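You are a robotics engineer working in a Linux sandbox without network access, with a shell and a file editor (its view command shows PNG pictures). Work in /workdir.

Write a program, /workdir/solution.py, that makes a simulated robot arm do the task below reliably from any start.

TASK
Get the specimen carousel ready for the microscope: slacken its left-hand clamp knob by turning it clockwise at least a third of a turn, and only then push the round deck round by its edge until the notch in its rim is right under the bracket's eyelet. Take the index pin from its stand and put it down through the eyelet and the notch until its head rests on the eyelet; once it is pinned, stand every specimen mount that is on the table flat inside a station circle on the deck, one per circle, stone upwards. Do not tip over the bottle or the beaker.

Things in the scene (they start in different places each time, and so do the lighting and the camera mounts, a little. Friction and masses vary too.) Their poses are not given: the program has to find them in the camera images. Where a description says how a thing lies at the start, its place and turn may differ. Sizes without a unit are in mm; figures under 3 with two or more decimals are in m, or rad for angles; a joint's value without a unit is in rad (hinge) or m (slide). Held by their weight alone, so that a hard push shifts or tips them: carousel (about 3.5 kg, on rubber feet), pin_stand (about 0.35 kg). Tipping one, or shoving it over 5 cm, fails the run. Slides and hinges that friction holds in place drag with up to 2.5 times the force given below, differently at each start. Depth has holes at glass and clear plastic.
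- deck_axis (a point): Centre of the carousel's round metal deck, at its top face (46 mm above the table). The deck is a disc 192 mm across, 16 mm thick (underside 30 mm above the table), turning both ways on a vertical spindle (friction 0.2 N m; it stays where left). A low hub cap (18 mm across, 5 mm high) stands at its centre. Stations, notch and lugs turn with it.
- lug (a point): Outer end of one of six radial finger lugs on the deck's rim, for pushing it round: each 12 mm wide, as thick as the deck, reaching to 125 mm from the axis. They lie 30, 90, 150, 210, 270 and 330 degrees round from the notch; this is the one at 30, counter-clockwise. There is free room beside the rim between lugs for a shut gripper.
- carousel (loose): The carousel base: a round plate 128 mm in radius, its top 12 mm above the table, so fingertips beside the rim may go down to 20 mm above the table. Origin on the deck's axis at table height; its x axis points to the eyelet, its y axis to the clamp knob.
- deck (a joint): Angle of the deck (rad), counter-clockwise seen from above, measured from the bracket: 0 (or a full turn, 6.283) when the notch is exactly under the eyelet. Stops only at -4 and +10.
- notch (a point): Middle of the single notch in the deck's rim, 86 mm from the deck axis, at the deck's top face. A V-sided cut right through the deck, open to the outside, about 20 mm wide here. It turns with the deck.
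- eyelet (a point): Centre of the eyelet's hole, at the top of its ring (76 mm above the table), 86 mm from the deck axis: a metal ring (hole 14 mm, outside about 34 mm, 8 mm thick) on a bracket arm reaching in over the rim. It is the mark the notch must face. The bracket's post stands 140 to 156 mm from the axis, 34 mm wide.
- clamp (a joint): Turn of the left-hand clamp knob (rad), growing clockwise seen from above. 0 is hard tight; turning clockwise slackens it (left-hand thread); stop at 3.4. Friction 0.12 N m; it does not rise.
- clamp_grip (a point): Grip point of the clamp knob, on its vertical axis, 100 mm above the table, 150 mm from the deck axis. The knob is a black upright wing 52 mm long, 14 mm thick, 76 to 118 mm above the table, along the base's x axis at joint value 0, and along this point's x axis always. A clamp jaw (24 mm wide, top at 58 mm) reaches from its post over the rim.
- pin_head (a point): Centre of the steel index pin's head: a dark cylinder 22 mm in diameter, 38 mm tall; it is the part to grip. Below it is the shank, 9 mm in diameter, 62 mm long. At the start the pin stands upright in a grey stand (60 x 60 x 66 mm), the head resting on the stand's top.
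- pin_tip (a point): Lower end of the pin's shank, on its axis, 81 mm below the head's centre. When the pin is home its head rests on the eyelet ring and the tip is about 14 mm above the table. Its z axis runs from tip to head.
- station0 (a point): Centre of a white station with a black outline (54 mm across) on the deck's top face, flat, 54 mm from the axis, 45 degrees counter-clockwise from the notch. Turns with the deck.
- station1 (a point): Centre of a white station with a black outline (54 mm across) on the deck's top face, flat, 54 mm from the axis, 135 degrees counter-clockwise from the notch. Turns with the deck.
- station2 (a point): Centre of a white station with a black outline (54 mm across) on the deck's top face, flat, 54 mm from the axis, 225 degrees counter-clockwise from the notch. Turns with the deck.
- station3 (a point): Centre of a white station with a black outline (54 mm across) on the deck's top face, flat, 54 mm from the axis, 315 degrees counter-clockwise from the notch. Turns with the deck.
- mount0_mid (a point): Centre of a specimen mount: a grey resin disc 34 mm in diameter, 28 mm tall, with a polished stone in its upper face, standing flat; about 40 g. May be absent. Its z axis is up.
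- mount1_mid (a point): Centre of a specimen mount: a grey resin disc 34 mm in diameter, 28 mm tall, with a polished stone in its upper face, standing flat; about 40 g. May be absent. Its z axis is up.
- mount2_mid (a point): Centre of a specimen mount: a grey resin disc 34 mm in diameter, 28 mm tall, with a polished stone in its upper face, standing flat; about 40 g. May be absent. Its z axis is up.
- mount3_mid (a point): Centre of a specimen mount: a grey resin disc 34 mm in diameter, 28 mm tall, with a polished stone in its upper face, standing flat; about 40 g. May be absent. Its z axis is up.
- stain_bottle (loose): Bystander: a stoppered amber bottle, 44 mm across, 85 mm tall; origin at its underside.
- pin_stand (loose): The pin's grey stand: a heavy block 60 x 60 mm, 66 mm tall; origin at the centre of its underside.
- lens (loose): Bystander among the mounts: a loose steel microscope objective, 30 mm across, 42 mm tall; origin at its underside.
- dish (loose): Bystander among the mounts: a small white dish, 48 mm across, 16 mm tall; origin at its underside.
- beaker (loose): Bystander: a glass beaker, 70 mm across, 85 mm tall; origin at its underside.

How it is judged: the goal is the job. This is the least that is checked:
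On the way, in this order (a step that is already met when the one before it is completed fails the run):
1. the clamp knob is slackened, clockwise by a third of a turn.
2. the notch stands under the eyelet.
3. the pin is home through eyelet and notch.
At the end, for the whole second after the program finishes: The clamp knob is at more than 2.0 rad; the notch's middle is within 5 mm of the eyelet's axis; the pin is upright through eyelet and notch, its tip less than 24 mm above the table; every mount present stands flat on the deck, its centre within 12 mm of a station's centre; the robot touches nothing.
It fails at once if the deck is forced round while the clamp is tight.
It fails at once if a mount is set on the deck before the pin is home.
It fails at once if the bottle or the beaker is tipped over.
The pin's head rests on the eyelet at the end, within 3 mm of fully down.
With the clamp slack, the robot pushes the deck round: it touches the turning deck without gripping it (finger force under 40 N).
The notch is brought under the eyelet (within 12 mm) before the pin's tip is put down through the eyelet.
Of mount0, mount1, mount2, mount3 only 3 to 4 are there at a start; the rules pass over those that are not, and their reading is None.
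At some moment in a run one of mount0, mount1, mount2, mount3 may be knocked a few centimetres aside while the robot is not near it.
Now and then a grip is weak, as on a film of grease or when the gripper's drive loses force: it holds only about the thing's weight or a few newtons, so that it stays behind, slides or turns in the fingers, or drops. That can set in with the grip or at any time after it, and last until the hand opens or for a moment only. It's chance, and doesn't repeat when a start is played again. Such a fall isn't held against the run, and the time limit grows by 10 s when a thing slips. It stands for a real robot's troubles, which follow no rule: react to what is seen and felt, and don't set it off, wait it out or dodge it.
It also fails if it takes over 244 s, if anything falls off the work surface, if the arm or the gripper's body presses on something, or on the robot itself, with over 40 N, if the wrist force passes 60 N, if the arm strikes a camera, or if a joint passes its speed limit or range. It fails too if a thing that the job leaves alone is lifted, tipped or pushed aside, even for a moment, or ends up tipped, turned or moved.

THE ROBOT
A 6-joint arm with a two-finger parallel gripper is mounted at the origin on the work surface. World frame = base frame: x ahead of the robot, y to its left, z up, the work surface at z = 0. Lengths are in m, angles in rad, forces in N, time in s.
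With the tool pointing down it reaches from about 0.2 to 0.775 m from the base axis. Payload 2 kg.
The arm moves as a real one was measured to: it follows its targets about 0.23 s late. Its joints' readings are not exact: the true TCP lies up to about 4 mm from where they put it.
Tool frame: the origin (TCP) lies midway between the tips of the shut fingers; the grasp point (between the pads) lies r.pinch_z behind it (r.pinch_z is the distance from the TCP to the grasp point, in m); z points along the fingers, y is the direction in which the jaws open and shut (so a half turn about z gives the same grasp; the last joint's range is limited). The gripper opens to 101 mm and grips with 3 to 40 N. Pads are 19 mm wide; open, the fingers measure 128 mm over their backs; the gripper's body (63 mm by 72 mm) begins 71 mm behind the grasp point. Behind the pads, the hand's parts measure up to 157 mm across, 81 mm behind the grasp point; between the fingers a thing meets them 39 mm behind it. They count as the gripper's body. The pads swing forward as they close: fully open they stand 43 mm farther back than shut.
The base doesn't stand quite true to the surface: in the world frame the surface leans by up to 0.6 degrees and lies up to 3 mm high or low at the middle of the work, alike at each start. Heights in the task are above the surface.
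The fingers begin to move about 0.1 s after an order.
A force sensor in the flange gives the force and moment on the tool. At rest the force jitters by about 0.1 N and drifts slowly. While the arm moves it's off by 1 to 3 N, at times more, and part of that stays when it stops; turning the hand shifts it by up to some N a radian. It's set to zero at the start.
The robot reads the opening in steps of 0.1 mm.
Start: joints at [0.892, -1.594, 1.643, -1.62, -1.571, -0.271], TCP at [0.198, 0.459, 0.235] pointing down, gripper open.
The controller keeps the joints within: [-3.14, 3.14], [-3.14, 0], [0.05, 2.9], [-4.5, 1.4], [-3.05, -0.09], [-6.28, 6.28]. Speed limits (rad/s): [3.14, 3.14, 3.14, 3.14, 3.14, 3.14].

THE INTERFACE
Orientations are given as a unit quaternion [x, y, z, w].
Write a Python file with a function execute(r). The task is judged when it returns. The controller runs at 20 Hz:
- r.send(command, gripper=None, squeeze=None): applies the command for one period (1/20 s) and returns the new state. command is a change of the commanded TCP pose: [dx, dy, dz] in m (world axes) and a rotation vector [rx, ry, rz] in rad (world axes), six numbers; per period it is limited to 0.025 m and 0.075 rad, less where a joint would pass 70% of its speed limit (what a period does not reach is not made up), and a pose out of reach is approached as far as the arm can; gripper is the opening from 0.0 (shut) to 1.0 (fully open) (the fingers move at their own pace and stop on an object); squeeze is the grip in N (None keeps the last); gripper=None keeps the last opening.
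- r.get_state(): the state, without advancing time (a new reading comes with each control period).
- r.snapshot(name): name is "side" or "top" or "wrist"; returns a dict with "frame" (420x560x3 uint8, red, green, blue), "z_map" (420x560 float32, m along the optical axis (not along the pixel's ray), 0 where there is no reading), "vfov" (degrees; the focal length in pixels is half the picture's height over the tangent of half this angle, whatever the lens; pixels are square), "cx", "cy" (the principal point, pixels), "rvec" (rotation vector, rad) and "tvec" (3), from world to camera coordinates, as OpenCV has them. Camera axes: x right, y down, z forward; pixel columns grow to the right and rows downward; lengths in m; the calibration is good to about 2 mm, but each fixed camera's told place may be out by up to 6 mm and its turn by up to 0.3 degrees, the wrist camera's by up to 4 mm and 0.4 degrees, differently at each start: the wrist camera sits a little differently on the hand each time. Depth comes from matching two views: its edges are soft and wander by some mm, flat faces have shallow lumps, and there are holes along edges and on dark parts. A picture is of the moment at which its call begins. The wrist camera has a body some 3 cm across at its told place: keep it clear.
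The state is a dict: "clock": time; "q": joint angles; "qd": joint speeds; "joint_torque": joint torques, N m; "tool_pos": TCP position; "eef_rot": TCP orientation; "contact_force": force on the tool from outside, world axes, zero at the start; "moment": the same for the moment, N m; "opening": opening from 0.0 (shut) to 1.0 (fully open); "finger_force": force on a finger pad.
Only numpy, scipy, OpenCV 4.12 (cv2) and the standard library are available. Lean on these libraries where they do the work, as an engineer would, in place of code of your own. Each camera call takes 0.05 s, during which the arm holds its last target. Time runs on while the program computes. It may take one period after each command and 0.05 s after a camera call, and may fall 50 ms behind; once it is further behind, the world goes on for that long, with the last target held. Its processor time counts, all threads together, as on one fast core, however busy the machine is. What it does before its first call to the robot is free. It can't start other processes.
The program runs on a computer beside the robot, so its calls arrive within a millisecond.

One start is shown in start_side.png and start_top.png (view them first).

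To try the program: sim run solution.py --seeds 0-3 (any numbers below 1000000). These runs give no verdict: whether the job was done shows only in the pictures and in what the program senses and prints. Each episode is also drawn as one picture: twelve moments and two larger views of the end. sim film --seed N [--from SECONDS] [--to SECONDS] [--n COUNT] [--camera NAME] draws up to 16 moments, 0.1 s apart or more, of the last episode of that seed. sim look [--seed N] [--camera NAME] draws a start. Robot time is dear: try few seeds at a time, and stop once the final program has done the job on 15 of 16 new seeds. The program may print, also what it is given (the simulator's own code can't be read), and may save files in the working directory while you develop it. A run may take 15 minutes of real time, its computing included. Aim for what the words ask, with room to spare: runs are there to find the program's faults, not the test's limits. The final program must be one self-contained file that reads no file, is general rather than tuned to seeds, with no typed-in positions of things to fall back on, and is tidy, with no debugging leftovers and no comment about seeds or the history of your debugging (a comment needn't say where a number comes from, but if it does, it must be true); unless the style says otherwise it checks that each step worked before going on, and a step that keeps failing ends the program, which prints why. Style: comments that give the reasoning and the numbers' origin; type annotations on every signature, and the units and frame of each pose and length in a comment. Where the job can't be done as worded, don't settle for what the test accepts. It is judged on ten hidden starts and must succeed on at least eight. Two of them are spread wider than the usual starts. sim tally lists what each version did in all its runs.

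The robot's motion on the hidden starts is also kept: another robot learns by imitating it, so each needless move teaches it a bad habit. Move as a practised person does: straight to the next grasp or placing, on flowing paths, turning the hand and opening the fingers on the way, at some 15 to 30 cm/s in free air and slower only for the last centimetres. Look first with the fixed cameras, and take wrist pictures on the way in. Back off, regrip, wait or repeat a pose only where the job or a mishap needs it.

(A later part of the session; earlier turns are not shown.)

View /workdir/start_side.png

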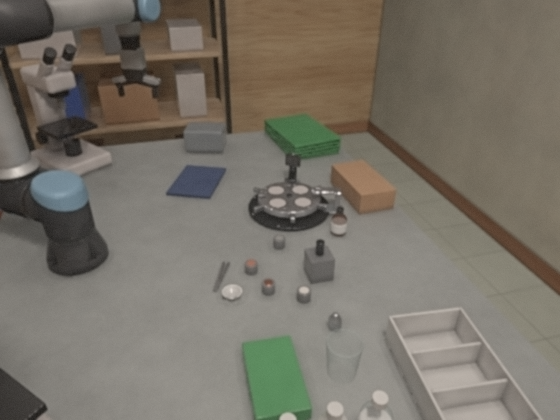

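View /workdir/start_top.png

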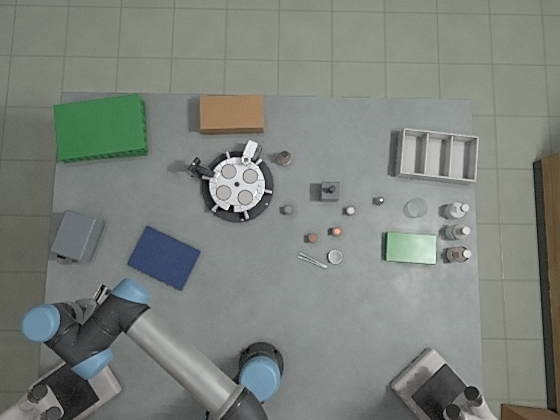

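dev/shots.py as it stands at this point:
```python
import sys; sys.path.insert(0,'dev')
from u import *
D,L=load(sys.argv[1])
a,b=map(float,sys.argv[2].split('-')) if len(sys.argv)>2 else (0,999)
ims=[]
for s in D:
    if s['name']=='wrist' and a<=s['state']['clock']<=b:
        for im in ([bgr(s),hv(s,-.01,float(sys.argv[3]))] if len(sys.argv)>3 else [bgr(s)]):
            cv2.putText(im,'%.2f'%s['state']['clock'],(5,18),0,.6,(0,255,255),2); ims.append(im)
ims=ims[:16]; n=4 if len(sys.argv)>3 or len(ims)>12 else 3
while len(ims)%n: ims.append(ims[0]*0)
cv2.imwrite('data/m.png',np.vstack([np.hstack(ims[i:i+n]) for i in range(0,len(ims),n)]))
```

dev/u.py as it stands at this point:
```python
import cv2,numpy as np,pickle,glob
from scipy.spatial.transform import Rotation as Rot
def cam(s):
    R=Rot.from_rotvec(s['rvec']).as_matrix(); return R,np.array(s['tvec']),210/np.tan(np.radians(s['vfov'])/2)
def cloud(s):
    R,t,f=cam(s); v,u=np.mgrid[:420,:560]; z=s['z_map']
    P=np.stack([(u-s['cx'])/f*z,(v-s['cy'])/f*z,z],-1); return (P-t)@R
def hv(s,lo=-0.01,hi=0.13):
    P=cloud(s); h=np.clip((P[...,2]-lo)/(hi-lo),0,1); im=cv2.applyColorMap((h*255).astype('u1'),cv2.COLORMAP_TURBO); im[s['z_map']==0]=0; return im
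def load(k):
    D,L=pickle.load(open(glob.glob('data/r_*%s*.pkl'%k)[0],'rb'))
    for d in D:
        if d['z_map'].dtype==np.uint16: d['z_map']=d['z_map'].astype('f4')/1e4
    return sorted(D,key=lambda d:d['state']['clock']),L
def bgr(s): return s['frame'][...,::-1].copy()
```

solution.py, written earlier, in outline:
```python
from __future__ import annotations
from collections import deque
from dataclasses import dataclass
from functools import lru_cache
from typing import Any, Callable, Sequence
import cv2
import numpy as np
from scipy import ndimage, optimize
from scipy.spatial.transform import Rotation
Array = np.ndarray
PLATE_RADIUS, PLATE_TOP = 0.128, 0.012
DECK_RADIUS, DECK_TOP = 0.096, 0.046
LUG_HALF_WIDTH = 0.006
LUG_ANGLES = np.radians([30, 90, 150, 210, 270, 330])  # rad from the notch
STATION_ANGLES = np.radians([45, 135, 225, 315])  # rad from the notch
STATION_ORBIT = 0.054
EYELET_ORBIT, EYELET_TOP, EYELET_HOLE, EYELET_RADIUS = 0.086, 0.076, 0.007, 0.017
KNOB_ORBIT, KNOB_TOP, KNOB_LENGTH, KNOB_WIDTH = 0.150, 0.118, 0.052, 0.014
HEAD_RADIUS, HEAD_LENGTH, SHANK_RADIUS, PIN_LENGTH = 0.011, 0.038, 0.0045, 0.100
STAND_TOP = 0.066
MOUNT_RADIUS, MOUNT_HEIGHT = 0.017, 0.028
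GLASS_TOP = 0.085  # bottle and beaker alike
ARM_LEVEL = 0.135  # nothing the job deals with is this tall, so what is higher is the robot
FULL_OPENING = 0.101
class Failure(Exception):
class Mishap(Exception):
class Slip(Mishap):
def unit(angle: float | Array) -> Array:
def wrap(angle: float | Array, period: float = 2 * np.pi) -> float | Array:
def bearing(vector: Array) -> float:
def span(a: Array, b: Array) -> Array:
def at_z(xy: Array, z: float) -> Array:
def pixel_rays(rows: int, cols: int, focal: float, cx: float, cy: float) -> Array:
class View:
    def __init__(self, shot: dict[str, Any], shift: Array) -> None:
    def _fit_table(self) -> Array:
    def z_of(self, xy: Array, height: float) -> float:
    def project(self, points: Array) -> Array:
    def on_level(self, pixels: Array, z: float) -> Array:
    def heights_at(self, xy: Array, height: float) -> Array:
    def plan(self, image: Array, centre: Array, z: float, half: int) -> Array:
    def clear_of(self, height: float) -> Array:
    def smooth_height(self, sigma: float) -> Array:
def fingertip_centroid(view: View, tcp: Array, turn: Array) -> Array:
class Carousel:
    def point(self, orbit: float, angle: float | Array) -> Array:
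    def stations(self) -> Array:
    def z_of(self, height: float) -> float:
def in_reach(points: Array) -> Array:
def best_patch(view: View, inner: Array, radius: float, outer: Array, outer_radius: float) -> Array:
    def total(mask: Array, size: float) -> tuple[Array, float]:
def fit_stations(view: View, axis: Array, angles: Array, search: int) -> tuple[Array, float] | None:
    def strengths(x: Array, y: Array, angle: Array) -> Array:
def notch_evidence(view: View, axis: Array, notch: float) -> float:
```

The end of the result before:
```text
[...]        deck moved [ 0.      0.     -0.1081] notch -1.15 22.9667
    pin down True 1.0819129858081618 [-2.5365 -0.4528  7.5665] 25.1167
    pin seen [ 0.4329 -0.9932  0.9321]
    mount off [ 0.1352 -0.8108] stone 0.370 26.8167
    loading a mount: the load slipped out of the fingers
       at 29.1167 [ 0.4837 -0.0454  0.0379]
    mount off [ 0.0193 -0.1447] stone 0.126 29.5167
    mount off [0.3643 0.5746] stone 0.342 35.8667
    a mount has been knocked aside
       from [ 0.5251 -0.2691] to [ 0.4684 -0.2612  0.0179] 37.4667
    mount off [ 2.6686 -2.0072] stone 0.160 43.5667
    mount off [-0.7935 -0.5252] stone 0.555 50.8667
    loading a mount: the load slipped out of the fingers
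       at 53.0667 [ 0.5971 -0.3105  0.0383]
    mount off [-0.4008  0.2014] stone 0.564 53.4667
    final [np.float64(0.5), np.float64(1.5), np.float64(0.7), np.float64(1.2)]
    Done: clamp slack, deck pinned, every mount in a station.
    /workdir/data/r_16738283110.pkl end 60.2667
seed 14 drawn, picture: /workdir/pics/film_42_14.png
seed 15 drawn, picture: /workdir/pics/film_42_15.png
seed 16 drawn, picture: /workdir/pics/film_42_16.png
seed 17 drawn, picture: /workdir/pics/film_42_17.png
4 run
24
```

```bash
cd /workdir; python3 dev/shots.py 16738506653 43-57; cp data/m.png data/m2.png
cat > dev/t8.py <<'E'
import sys; sys.path.insert(0,'dev'); sys.path.insert(0,'.')
from u import *
from solution import *
np.set_printoptions(precision=1,suppress=True,linewidth=160)
class R:
    def __init__(s,d): s.d=d
    def snapshot(s,n): return s.d[n]
    def get_state(s): return s.d['state']
ims=[];cs=[]
for f in sorted(glob.glob('data/start_*'))[int(sys.argv[1]):]:
    d=pickle.load(open(f,'rb')); j=Job(R(d)); top=j.first['top']; c=j.carousel; cs.append(j.arm.camera_shift)
    ev=[notch_evidence(top,c.axis,c.notch+k*np.pi/2) for k in range(4)]
    rooms=[hand_room(j.obstacles(m),m.xy,m.top-MOUNT_GRIP,MOUNT_OPENING,YAWS[:36]).max()*1e3 for m in j.mounts]
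    for rad,p in((.07,TIP_PITCH),(.1,PIN_PITCH)): free_spot(j.obstacles(),top,np.array([.58,-.1]),rad,p)
    print(c.axis*1e3,round(c.yaw,2),round(np.degrees(wrap(c.notch-c.yaw))),round((ev[0]-ev[2])*1e3),np.sort([f for _,f in find_small_things(top,c)])*1e3,np.array(rooms),'pin r %.2f'%np.linalg.norm(j.pin.xy),'knob yaw %.1f'%j.knob_yaw(c.point(.15,np.pi/2)))
    im=cv2.resize(bgr(d['top']),None,fx=1.6,fy=1.6,interpolation=cv2.INTER_CUBIC)
    def mk(xy,z,col): cv2.circle(im,tuple((top.project(at_z(xy,z))*1.6+.3).round().astype(int)),2,col,-1)
    mk(c.point(.086,0),c.z_of(.076),(0,0,255)); mk(c.point(.15,np.pi/2),c.z_of(.118),(0,255,0)); mk(c.point(.086,c.notch-c.yaw),c.axis[2],(0,255,255)); mk(j.pin.xy,.104,(0,255,0))
    for m in j.mounts: mk(m.xy,.028,(255,255,0))
    ims.append(im[190:470,210:700])
print(np.mean(cs,0)*1e3,np.std(cs,0)*1e3)
cv2.imwrite('data/m.png',np.vstack([np.hstack(ims[i:i+4]) for i in range(0,len(ims)//4*4,4)]))
E
python3 dev/t8.py 12
```

View /workdir/data/m2.png

View /workdir/data/m.png

```text
[523.6 197.7  47.8] -0.26 -144 359 [ 6.7  6.9  9.1 20. ] [20. 20. 20.] pin r 0.67 knob yaw 2.9
[510.6 180.5  52.5] -0.03 156 193 [ 3.8  6.6  7.7 21. ] [20. 20. 20.] pin r 0.63 knob yaw 3.1
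[514.1 231.3  50.1] -0.42 -148 343 [ 4.8  6.7  8.7  9.2 20.1] [20. 20. 20. 20.] pin r 0.64 knob yaw 2.7
[535.7 110.   50.8] -0.19 169 135 [ 2.6  6.3  6.5  6.8 22.3] [20. 20. 20. 20.] pin r 0.66 knob yaw 2.9
[554.8 208.   47.8] 0.05 -104 352 [ 5.1  5.4  5.6  6.3 20.6] [20. 20. 20. 20.] pin r 0.66 knob yaw 3.2
[451.3 192.2  41. ] -0.02 58 315 [ 5.6  5.7  6.   8.  22.5] [20. 20. 20. 20.] pin r 0.61 knob yaw -0.0
[524.8 177.3  39.4] -0.23 -164 296 [ 6.4  6.9  7.4  7.9 22.3] [20. 20. 20. 20.] pin r 0.63 knob yaw -0.2
[519.5 207.9  49.4] 0.1 -75 332 [ 5.2  6.   7.7  7.9 22.2] [20.  20.  20.  17.8] pin r 0.64 knob yaw 0.1
[468.6 189.5  46.8] -0.3 69 428 [ 5.8  8.3  9.6 10.6 16.2] [20. 20. 20. 20.] pin r 0.67 knob yaw -0.3
[571.2 226.9  48.1] 0.03 89 135 [ 7.1  8.2  9.   9.  20.9] [20. 20. 20. 20.] pin r 0.71 knob yaw 0.0
[540.2 152.8  44.9] -0.31 -137 380 [ 6.2  6.3  6.4 21.9] [20. 20. 20.] pin r 0.67 knob yaw 2.8
[455.1 140.5  42.6] -0.07 -110 406 [ 3.4  4.6  5.3  6.6 20.8] [20. 20. 20. 20.] pin r 0.64 knob yaw 3.1
[565.9 232.3  51.4] -0.31 -134 267 [ 5.   5.4  5.9  7.2 21.8] [20. 20. 20. 20.] pin r 0.64 knob yaw 2.8
[544.  129.   50.9] -0.38 -157 364 [ 6.4  8.1 11.1 20.5] [20. 20. 20.] pin r 0.61 knob yaw 2.8
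[511.1 155.2  46.4] 0.33 174 287 [ 6.5  7.5  9.4 21.9] [20. 20. 20.] pin r 0.72 knob yaw 0.3
[541.2  23.6  50.9] -0.12 81 161 [ 2.   4.6  7.3 19.3] [20. 20. 20.] pin r 0.63 knob yaw -0.1
[509.2 175.8  44.9] 0.26 -137 365 [ 5.1  6.1  6.7 19.6] [20. 20. 20.] pin r 0.62 knob yaw 3.4
[528.4 175.1  51.6] 0.4 135 340 [ 6.8  7.2  7.4 23.2] [20. 20. 20.] pin r 0.70 knob yaw 0.4
[574.6 136.4  43.8] 0.12 -74 293 [ 4.9  5.1  6.2  6.2 21.6] [20.  20.   7.5 20. ] pin r 0.64 knob yaw 0.1
[537.7 175.5  45.2] 0.02 -160 320 [ 6.9  7.3  7.7 23.7] [20. 20. 20.] pin r 0.63 knob yaw 0.0
[521.9 209.8  44.2] 0.51 -96 308 [ 6.1  6.3  6.7  8.9 17.4] [20. 20. 20. 20.] pin r 0.69 knob yaw 0.5
[511.9 116.7  38.2] -0.45 -134 349 [ 6.3  6.4  7.5 10.4 19.9] [15. 20. 20. 20.] pin r 0.69 knob yaw 2.7
[609.8  89.9  46.9] -0.24 80 318 [ 5.7  6.6  6.7  8.6 21. ] [20. 20. 20. 20.] pin r 0.70 knob yaw -0.2
[510.7 181.6  49.5] 0.26 -158 193 [ 2.   4.8  7.2  9.5 18.2] [20. 20. 20. 20.] pin r 0.67 knob yaw 0.3
[-0.5  0.1 -0.3] [1.9 1.5 1.6]
```

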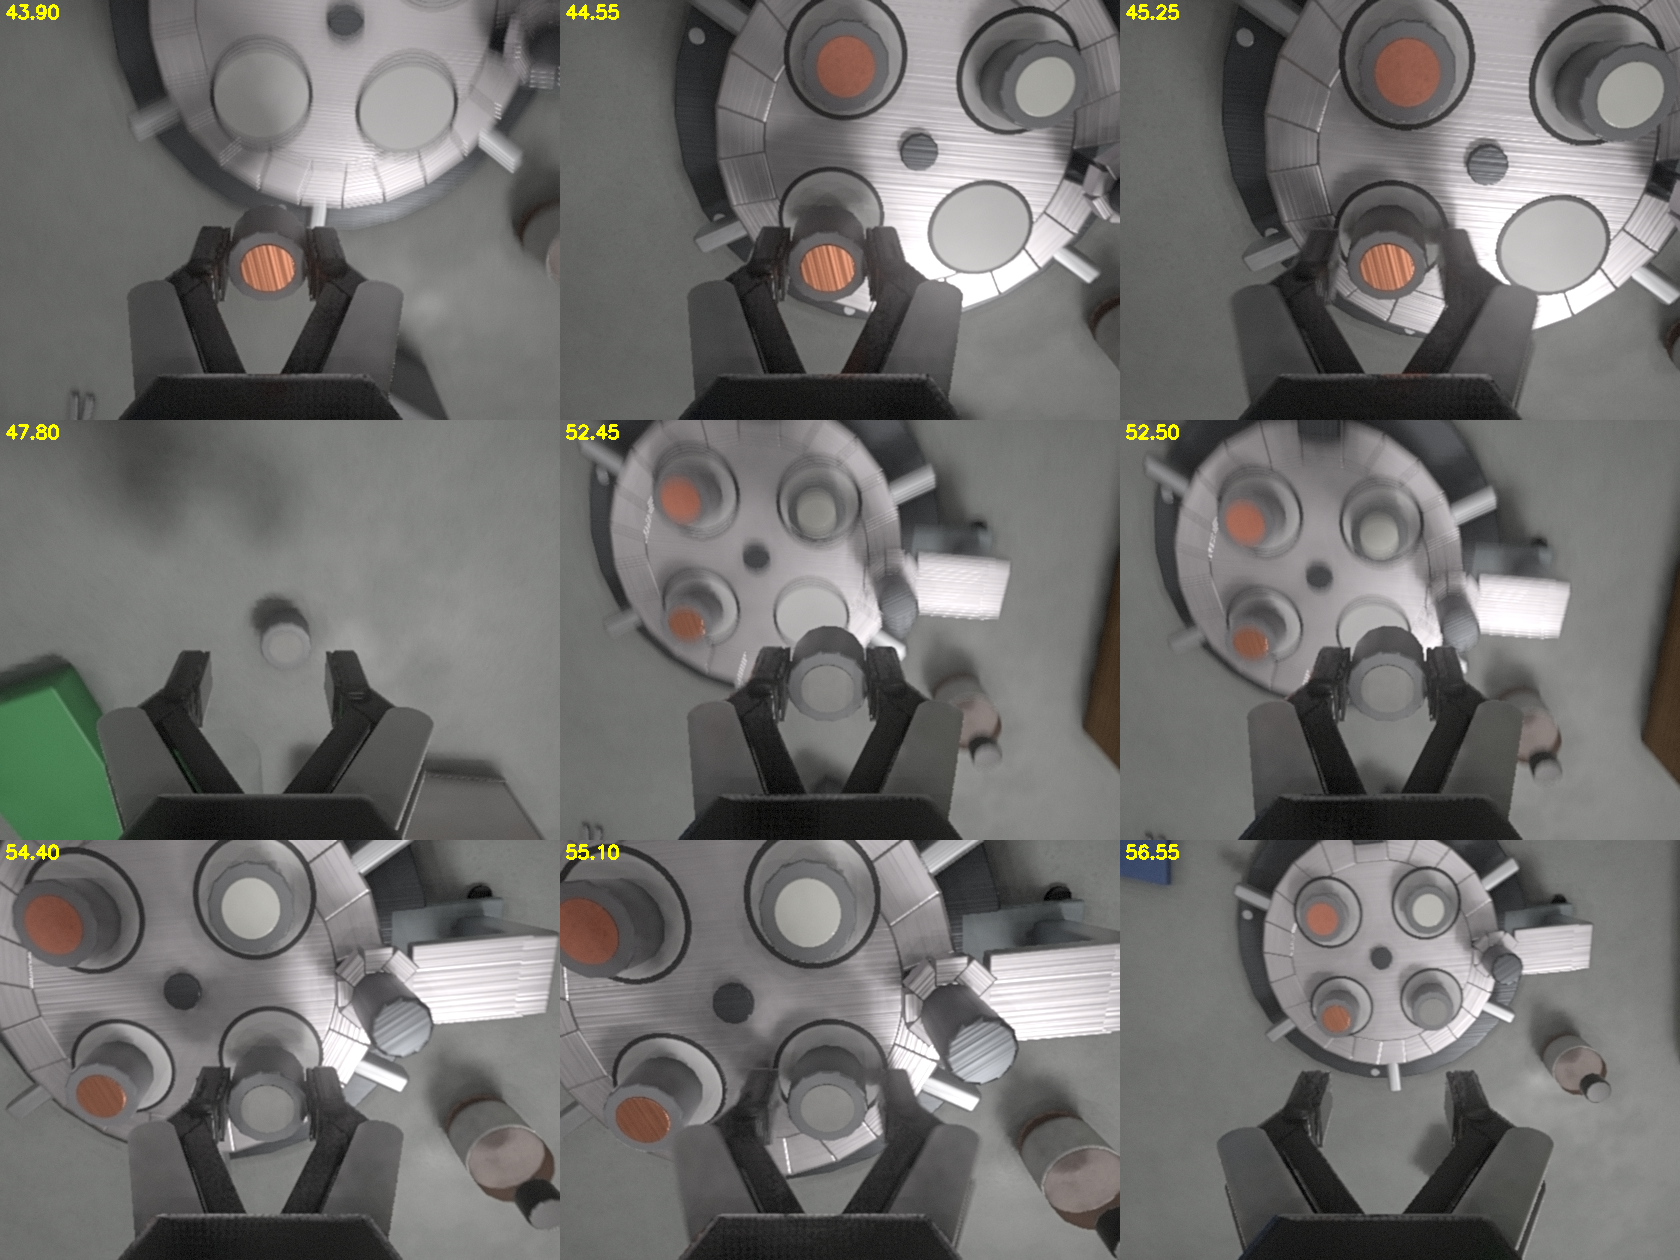

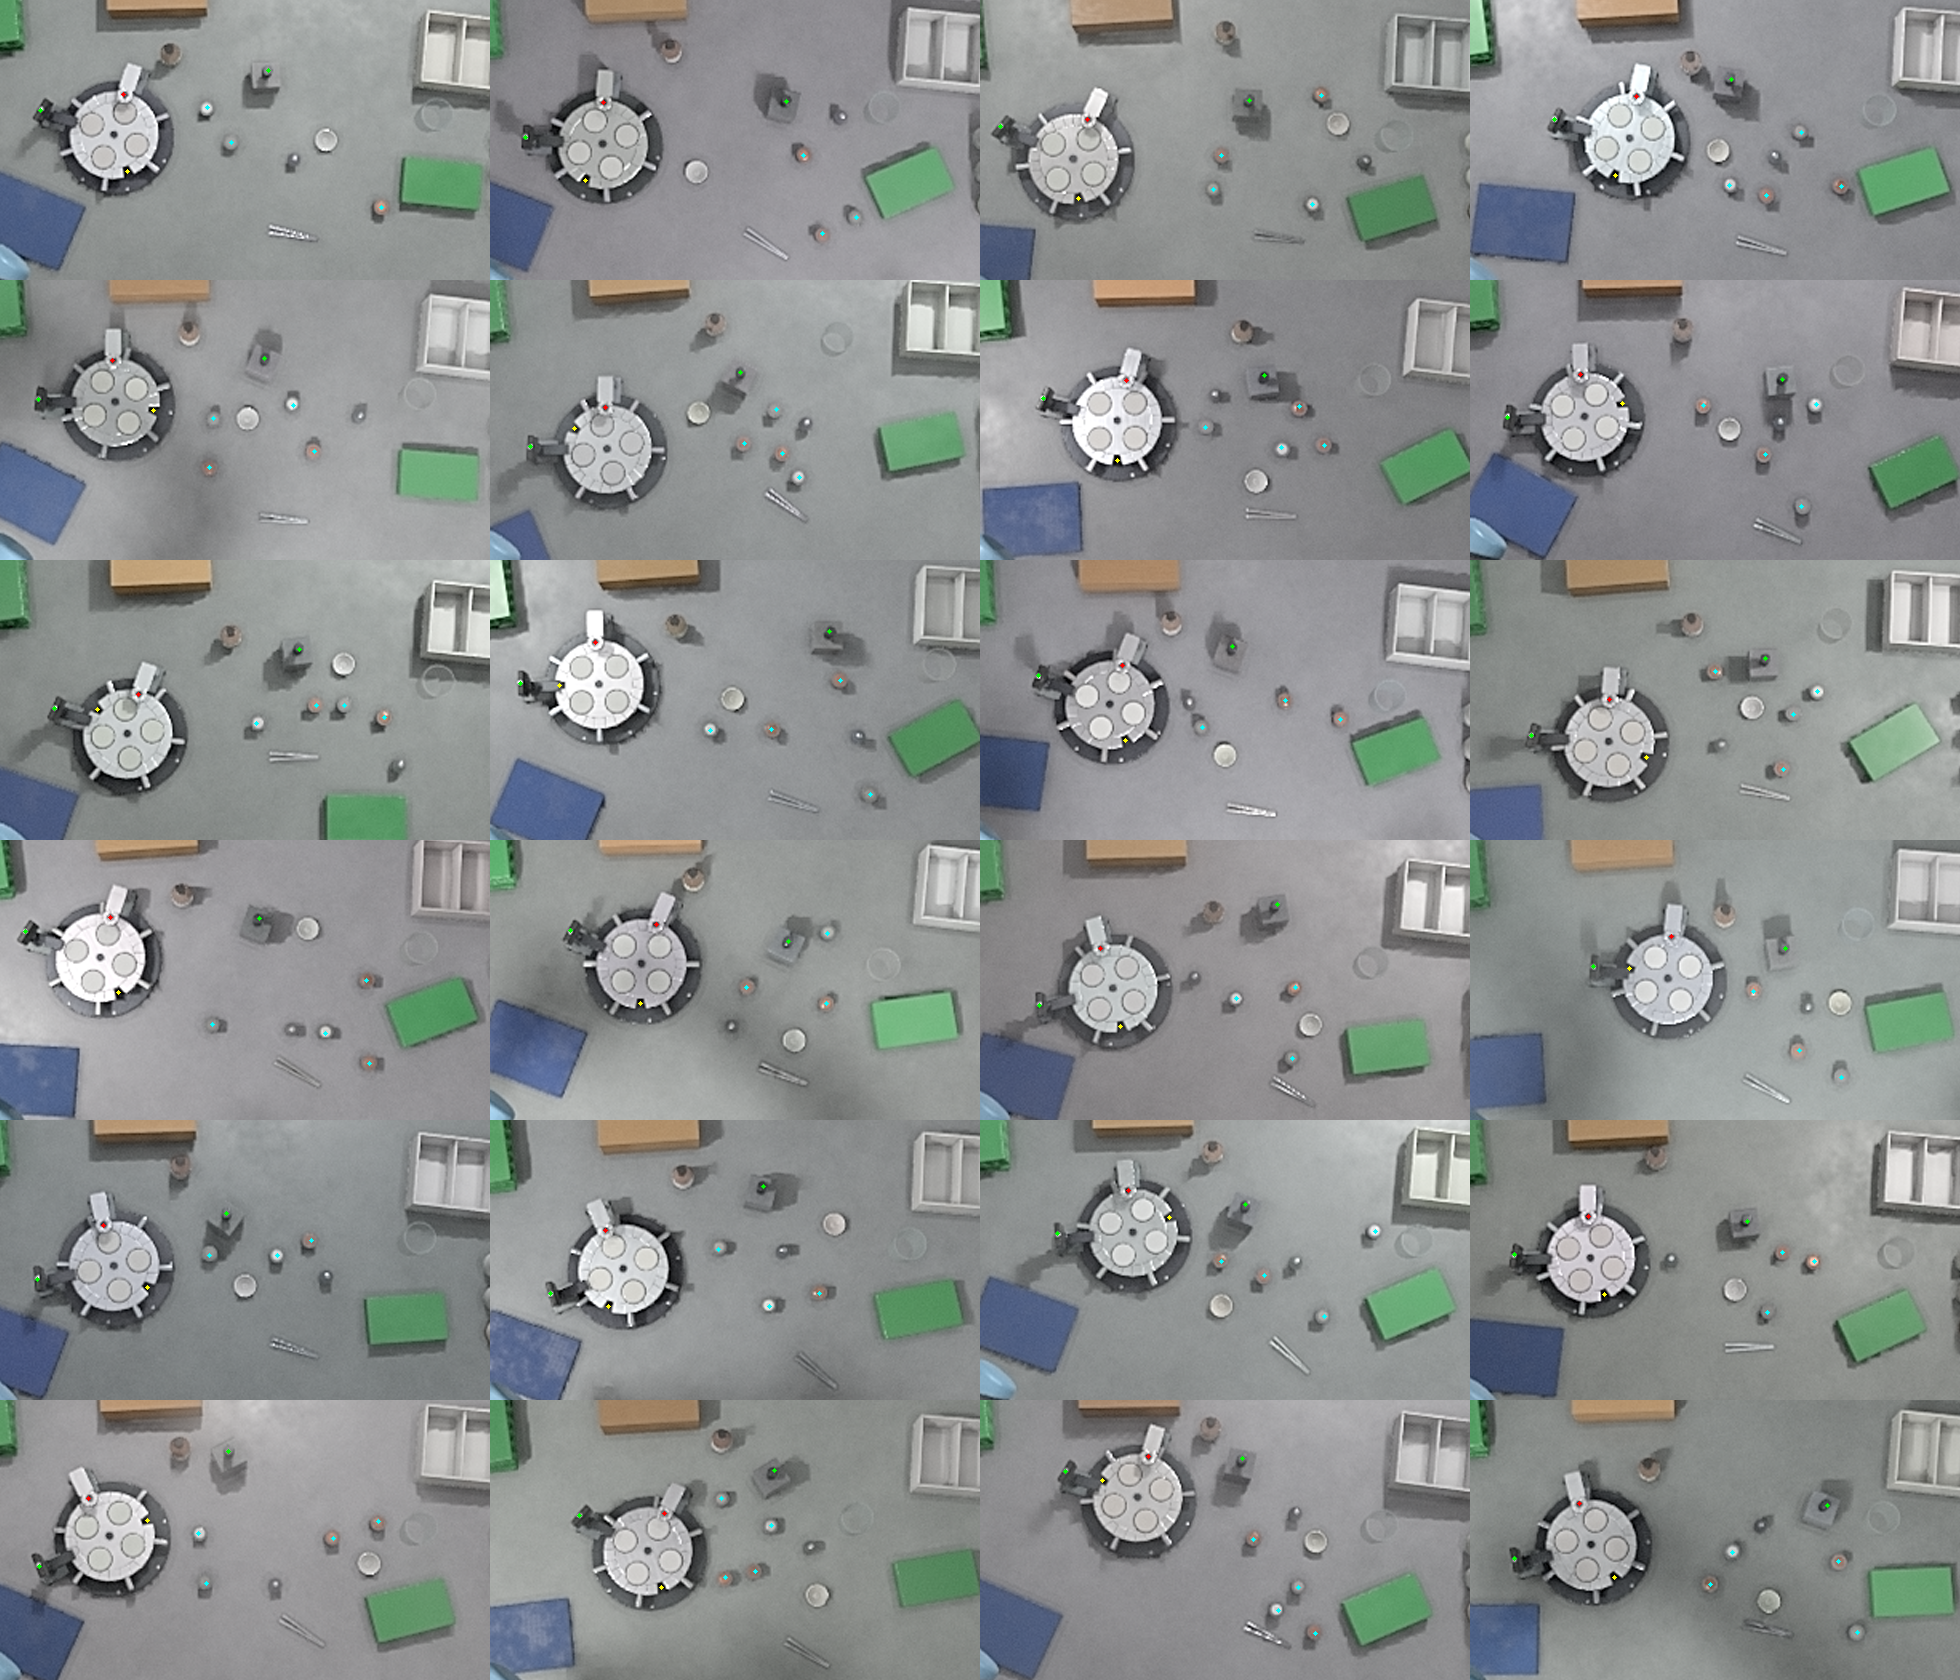

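```bash
cd /workdir; cat > dev/t9.py <<'E'
import sys; sys.path.insert(0,'dev'); sys.path.insert(0,'.')
from u import *
from solution import *
np.set_printoptions(precision=1,suppress=True,linewidth=160)
T=lambda st:Rot.from_quat(st['eef_rot']).as_matrix()
D,L=load('16738506653'); W=[d for d in D if d['name']=='wrist']; st=W[0]['state']; sh=FINGERTIP_CENTROID-fingertip_centroid(View(W[0],np.zeros(3)),st['tool_pos'],T(st))
c=find_carousel(View(D[0],np.zeros(3))); print(c.axis*1e3)
for s in W:
    if not 43<s['state']['clock']<57: continue
    v=View(s,T(s['state'])@sh); print(s['state']['clock'],s['state']['tool_pos']*1e3,v.table*1e3)
    for f in level_faces(v,c.axis,.074,.14):
        p,g=fit_outline(lambda p: span(f.outline, p) - p[2], np.r_[f.middle[:2], .017]); print('   ',p*1e3,f.middle[2]*1e3,'gap %.2f area %.2f n %d'%(g*1e3,f.area/np.pi/p[2]**2,len(f.outline)))
E
python3 dev/t9.py
```

```text
[528.7 184.2  45.6]
43.9 [495.4  91.4  99.6] [ 5.8 -5.1 -0.8]
    [617.9 171.7  16.7] 77.94004678726196 gap 0.42 area 0.61 n 214
44.55 [490.8 144.7  69.6] [ 6.  -4.6 -0.7]
    [490.6 144.4  17.1] 76.42145454883575 gap 0.17 area 0.05 n 76
    [498.2 220.7  15.8] 75.8385881781578 gap 0.21 area 1.20 n 350
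    [573.6 212.6  15.9] 76.29004865884781 gap 0.24 area 1.42 n 352
    [618.2 172.6  17.2] 78.07064056396484 gap 0.41 area 0.33 n 153
45.25 [490.7 145.2  51.8] [ 6.2 -4.4 -0.8]
    [519.5 136.2  18.7] 76.15190744400024 gap 0.20 area 0.03 n 77
    [498.2 220.8  15.9] 75.8066177368164 gap 0.19 area 1.18 n 394
    [573.4 212.6  16.1] 76.25609636306763 gap 0.26 area 1.48 n 380
    [489.8 146.2  16. ] 76.02507621049881 gap 0.27 area 0.92 n 301
    [460.1 139.1  16.9] 75.83796977996826 gap 0.25 area 0.04 n 78
47.8 [ 624.7 -320.7  100.2] [ 5.2 -7.6 -4.8]
52.45 [581.4 159.8 148.6] [ 5.9 -4.8 -0.6]
    [498.9 220.8  15.8] 75.78355073928833 gap 0.28 area 1.33 n 233
    [490.3 146.2  15.7] 76.10852271318436 gap 0.36 area 1.10 n 197
    [574.4 212.8  15.5] 76.28551870584488 gap 0.27 area 1.15 n 224
    [636.4 142.2  50.5] 78.70855927467346 gap 5.38 area 0.28 n 367
52.5 [580.1 172.  146.6] [ 6.  -4.9 -0.6]
    [498.7 220.9  15.6] 75.89433342218399 gap 0.30 area 1.26 n 230
    [490.3 145.9  15.8] 76.15075260400772 gap 0.41 area 1.08 n 195
    [574.2 213.   15.5] 76.30430907011032 gap 0.30 area 1.10 n 219
    [639.4 134.6  52.9] 78.7571594119072 gap 5.97 area 0.24 n 366
54.4 [566.7 137.4  70.9] [ 4.7 -4.  -0.3]
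    [498.9 221.   16. ] 75.60113072395325 gap 0.24 area 1.46 n 347
    [566.5 137.4  16.7] 76.45497471094131 gap 0.14 area 0.05 n 81
    [490.4 146.2  15.9] 75.87428390979767 gap 0.31 area 1.09 n 277
    [574.3 212.8  15.8] 76.04534178972244 gap 0.19 area 1.20 n 349
    [635.2 136.7  53.6] 78.30299437046051 gap 4.02 area 0.29 n 541
55.1 [566.6 137.5  52. ] [ 5.1 -4.4 -0.5]
    [537.1 141.5  12.1] 76.37570053339005 gap 0.27 area 0.07 n 79
    [499.1 221.2  16. ] 75.6140723824501 gap 0.21 area 1.29 n 262
    [490.5 146.5  16. ] 75.86295902729034 gap 0.34 area 1.06 n 252
    [574.3 213.1  15.9] 76.01790130138397 gap 0.19 area 1.18 n 394
    [565.9 138.2  16. ] 76.23441517353058 gap 0.34 area 0.92 n 305
    [593.7 122.6  19.8] 76.42653584480286 gap 0.21 area 0.03 n 75
    [630.5 158.4  34.5] 78.26034724712372 gap 4.14 area 0.59 n 467
56.55 [536.3 156.  218.7] [ 4.7 -4.2  0.3]
    [498.4 220.   15.4] 76.30239427089691 gap 0.31 area 1.24 n 178
    [573.5 211.8  15.1] 76.7771452665329 gap 0.30 area 1.23 n 174
    [490.  145.2  15.4] 76.76234096288681 gap 0.46 area 1.03 n 154
    [565.6 137.1  15.6] 76.82769745588303 gap 0.35 area 1.03 n 156
    [635.3 136.2  53.3] 78.93293350934982 gap 3.89 area 0.27 n 282
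```

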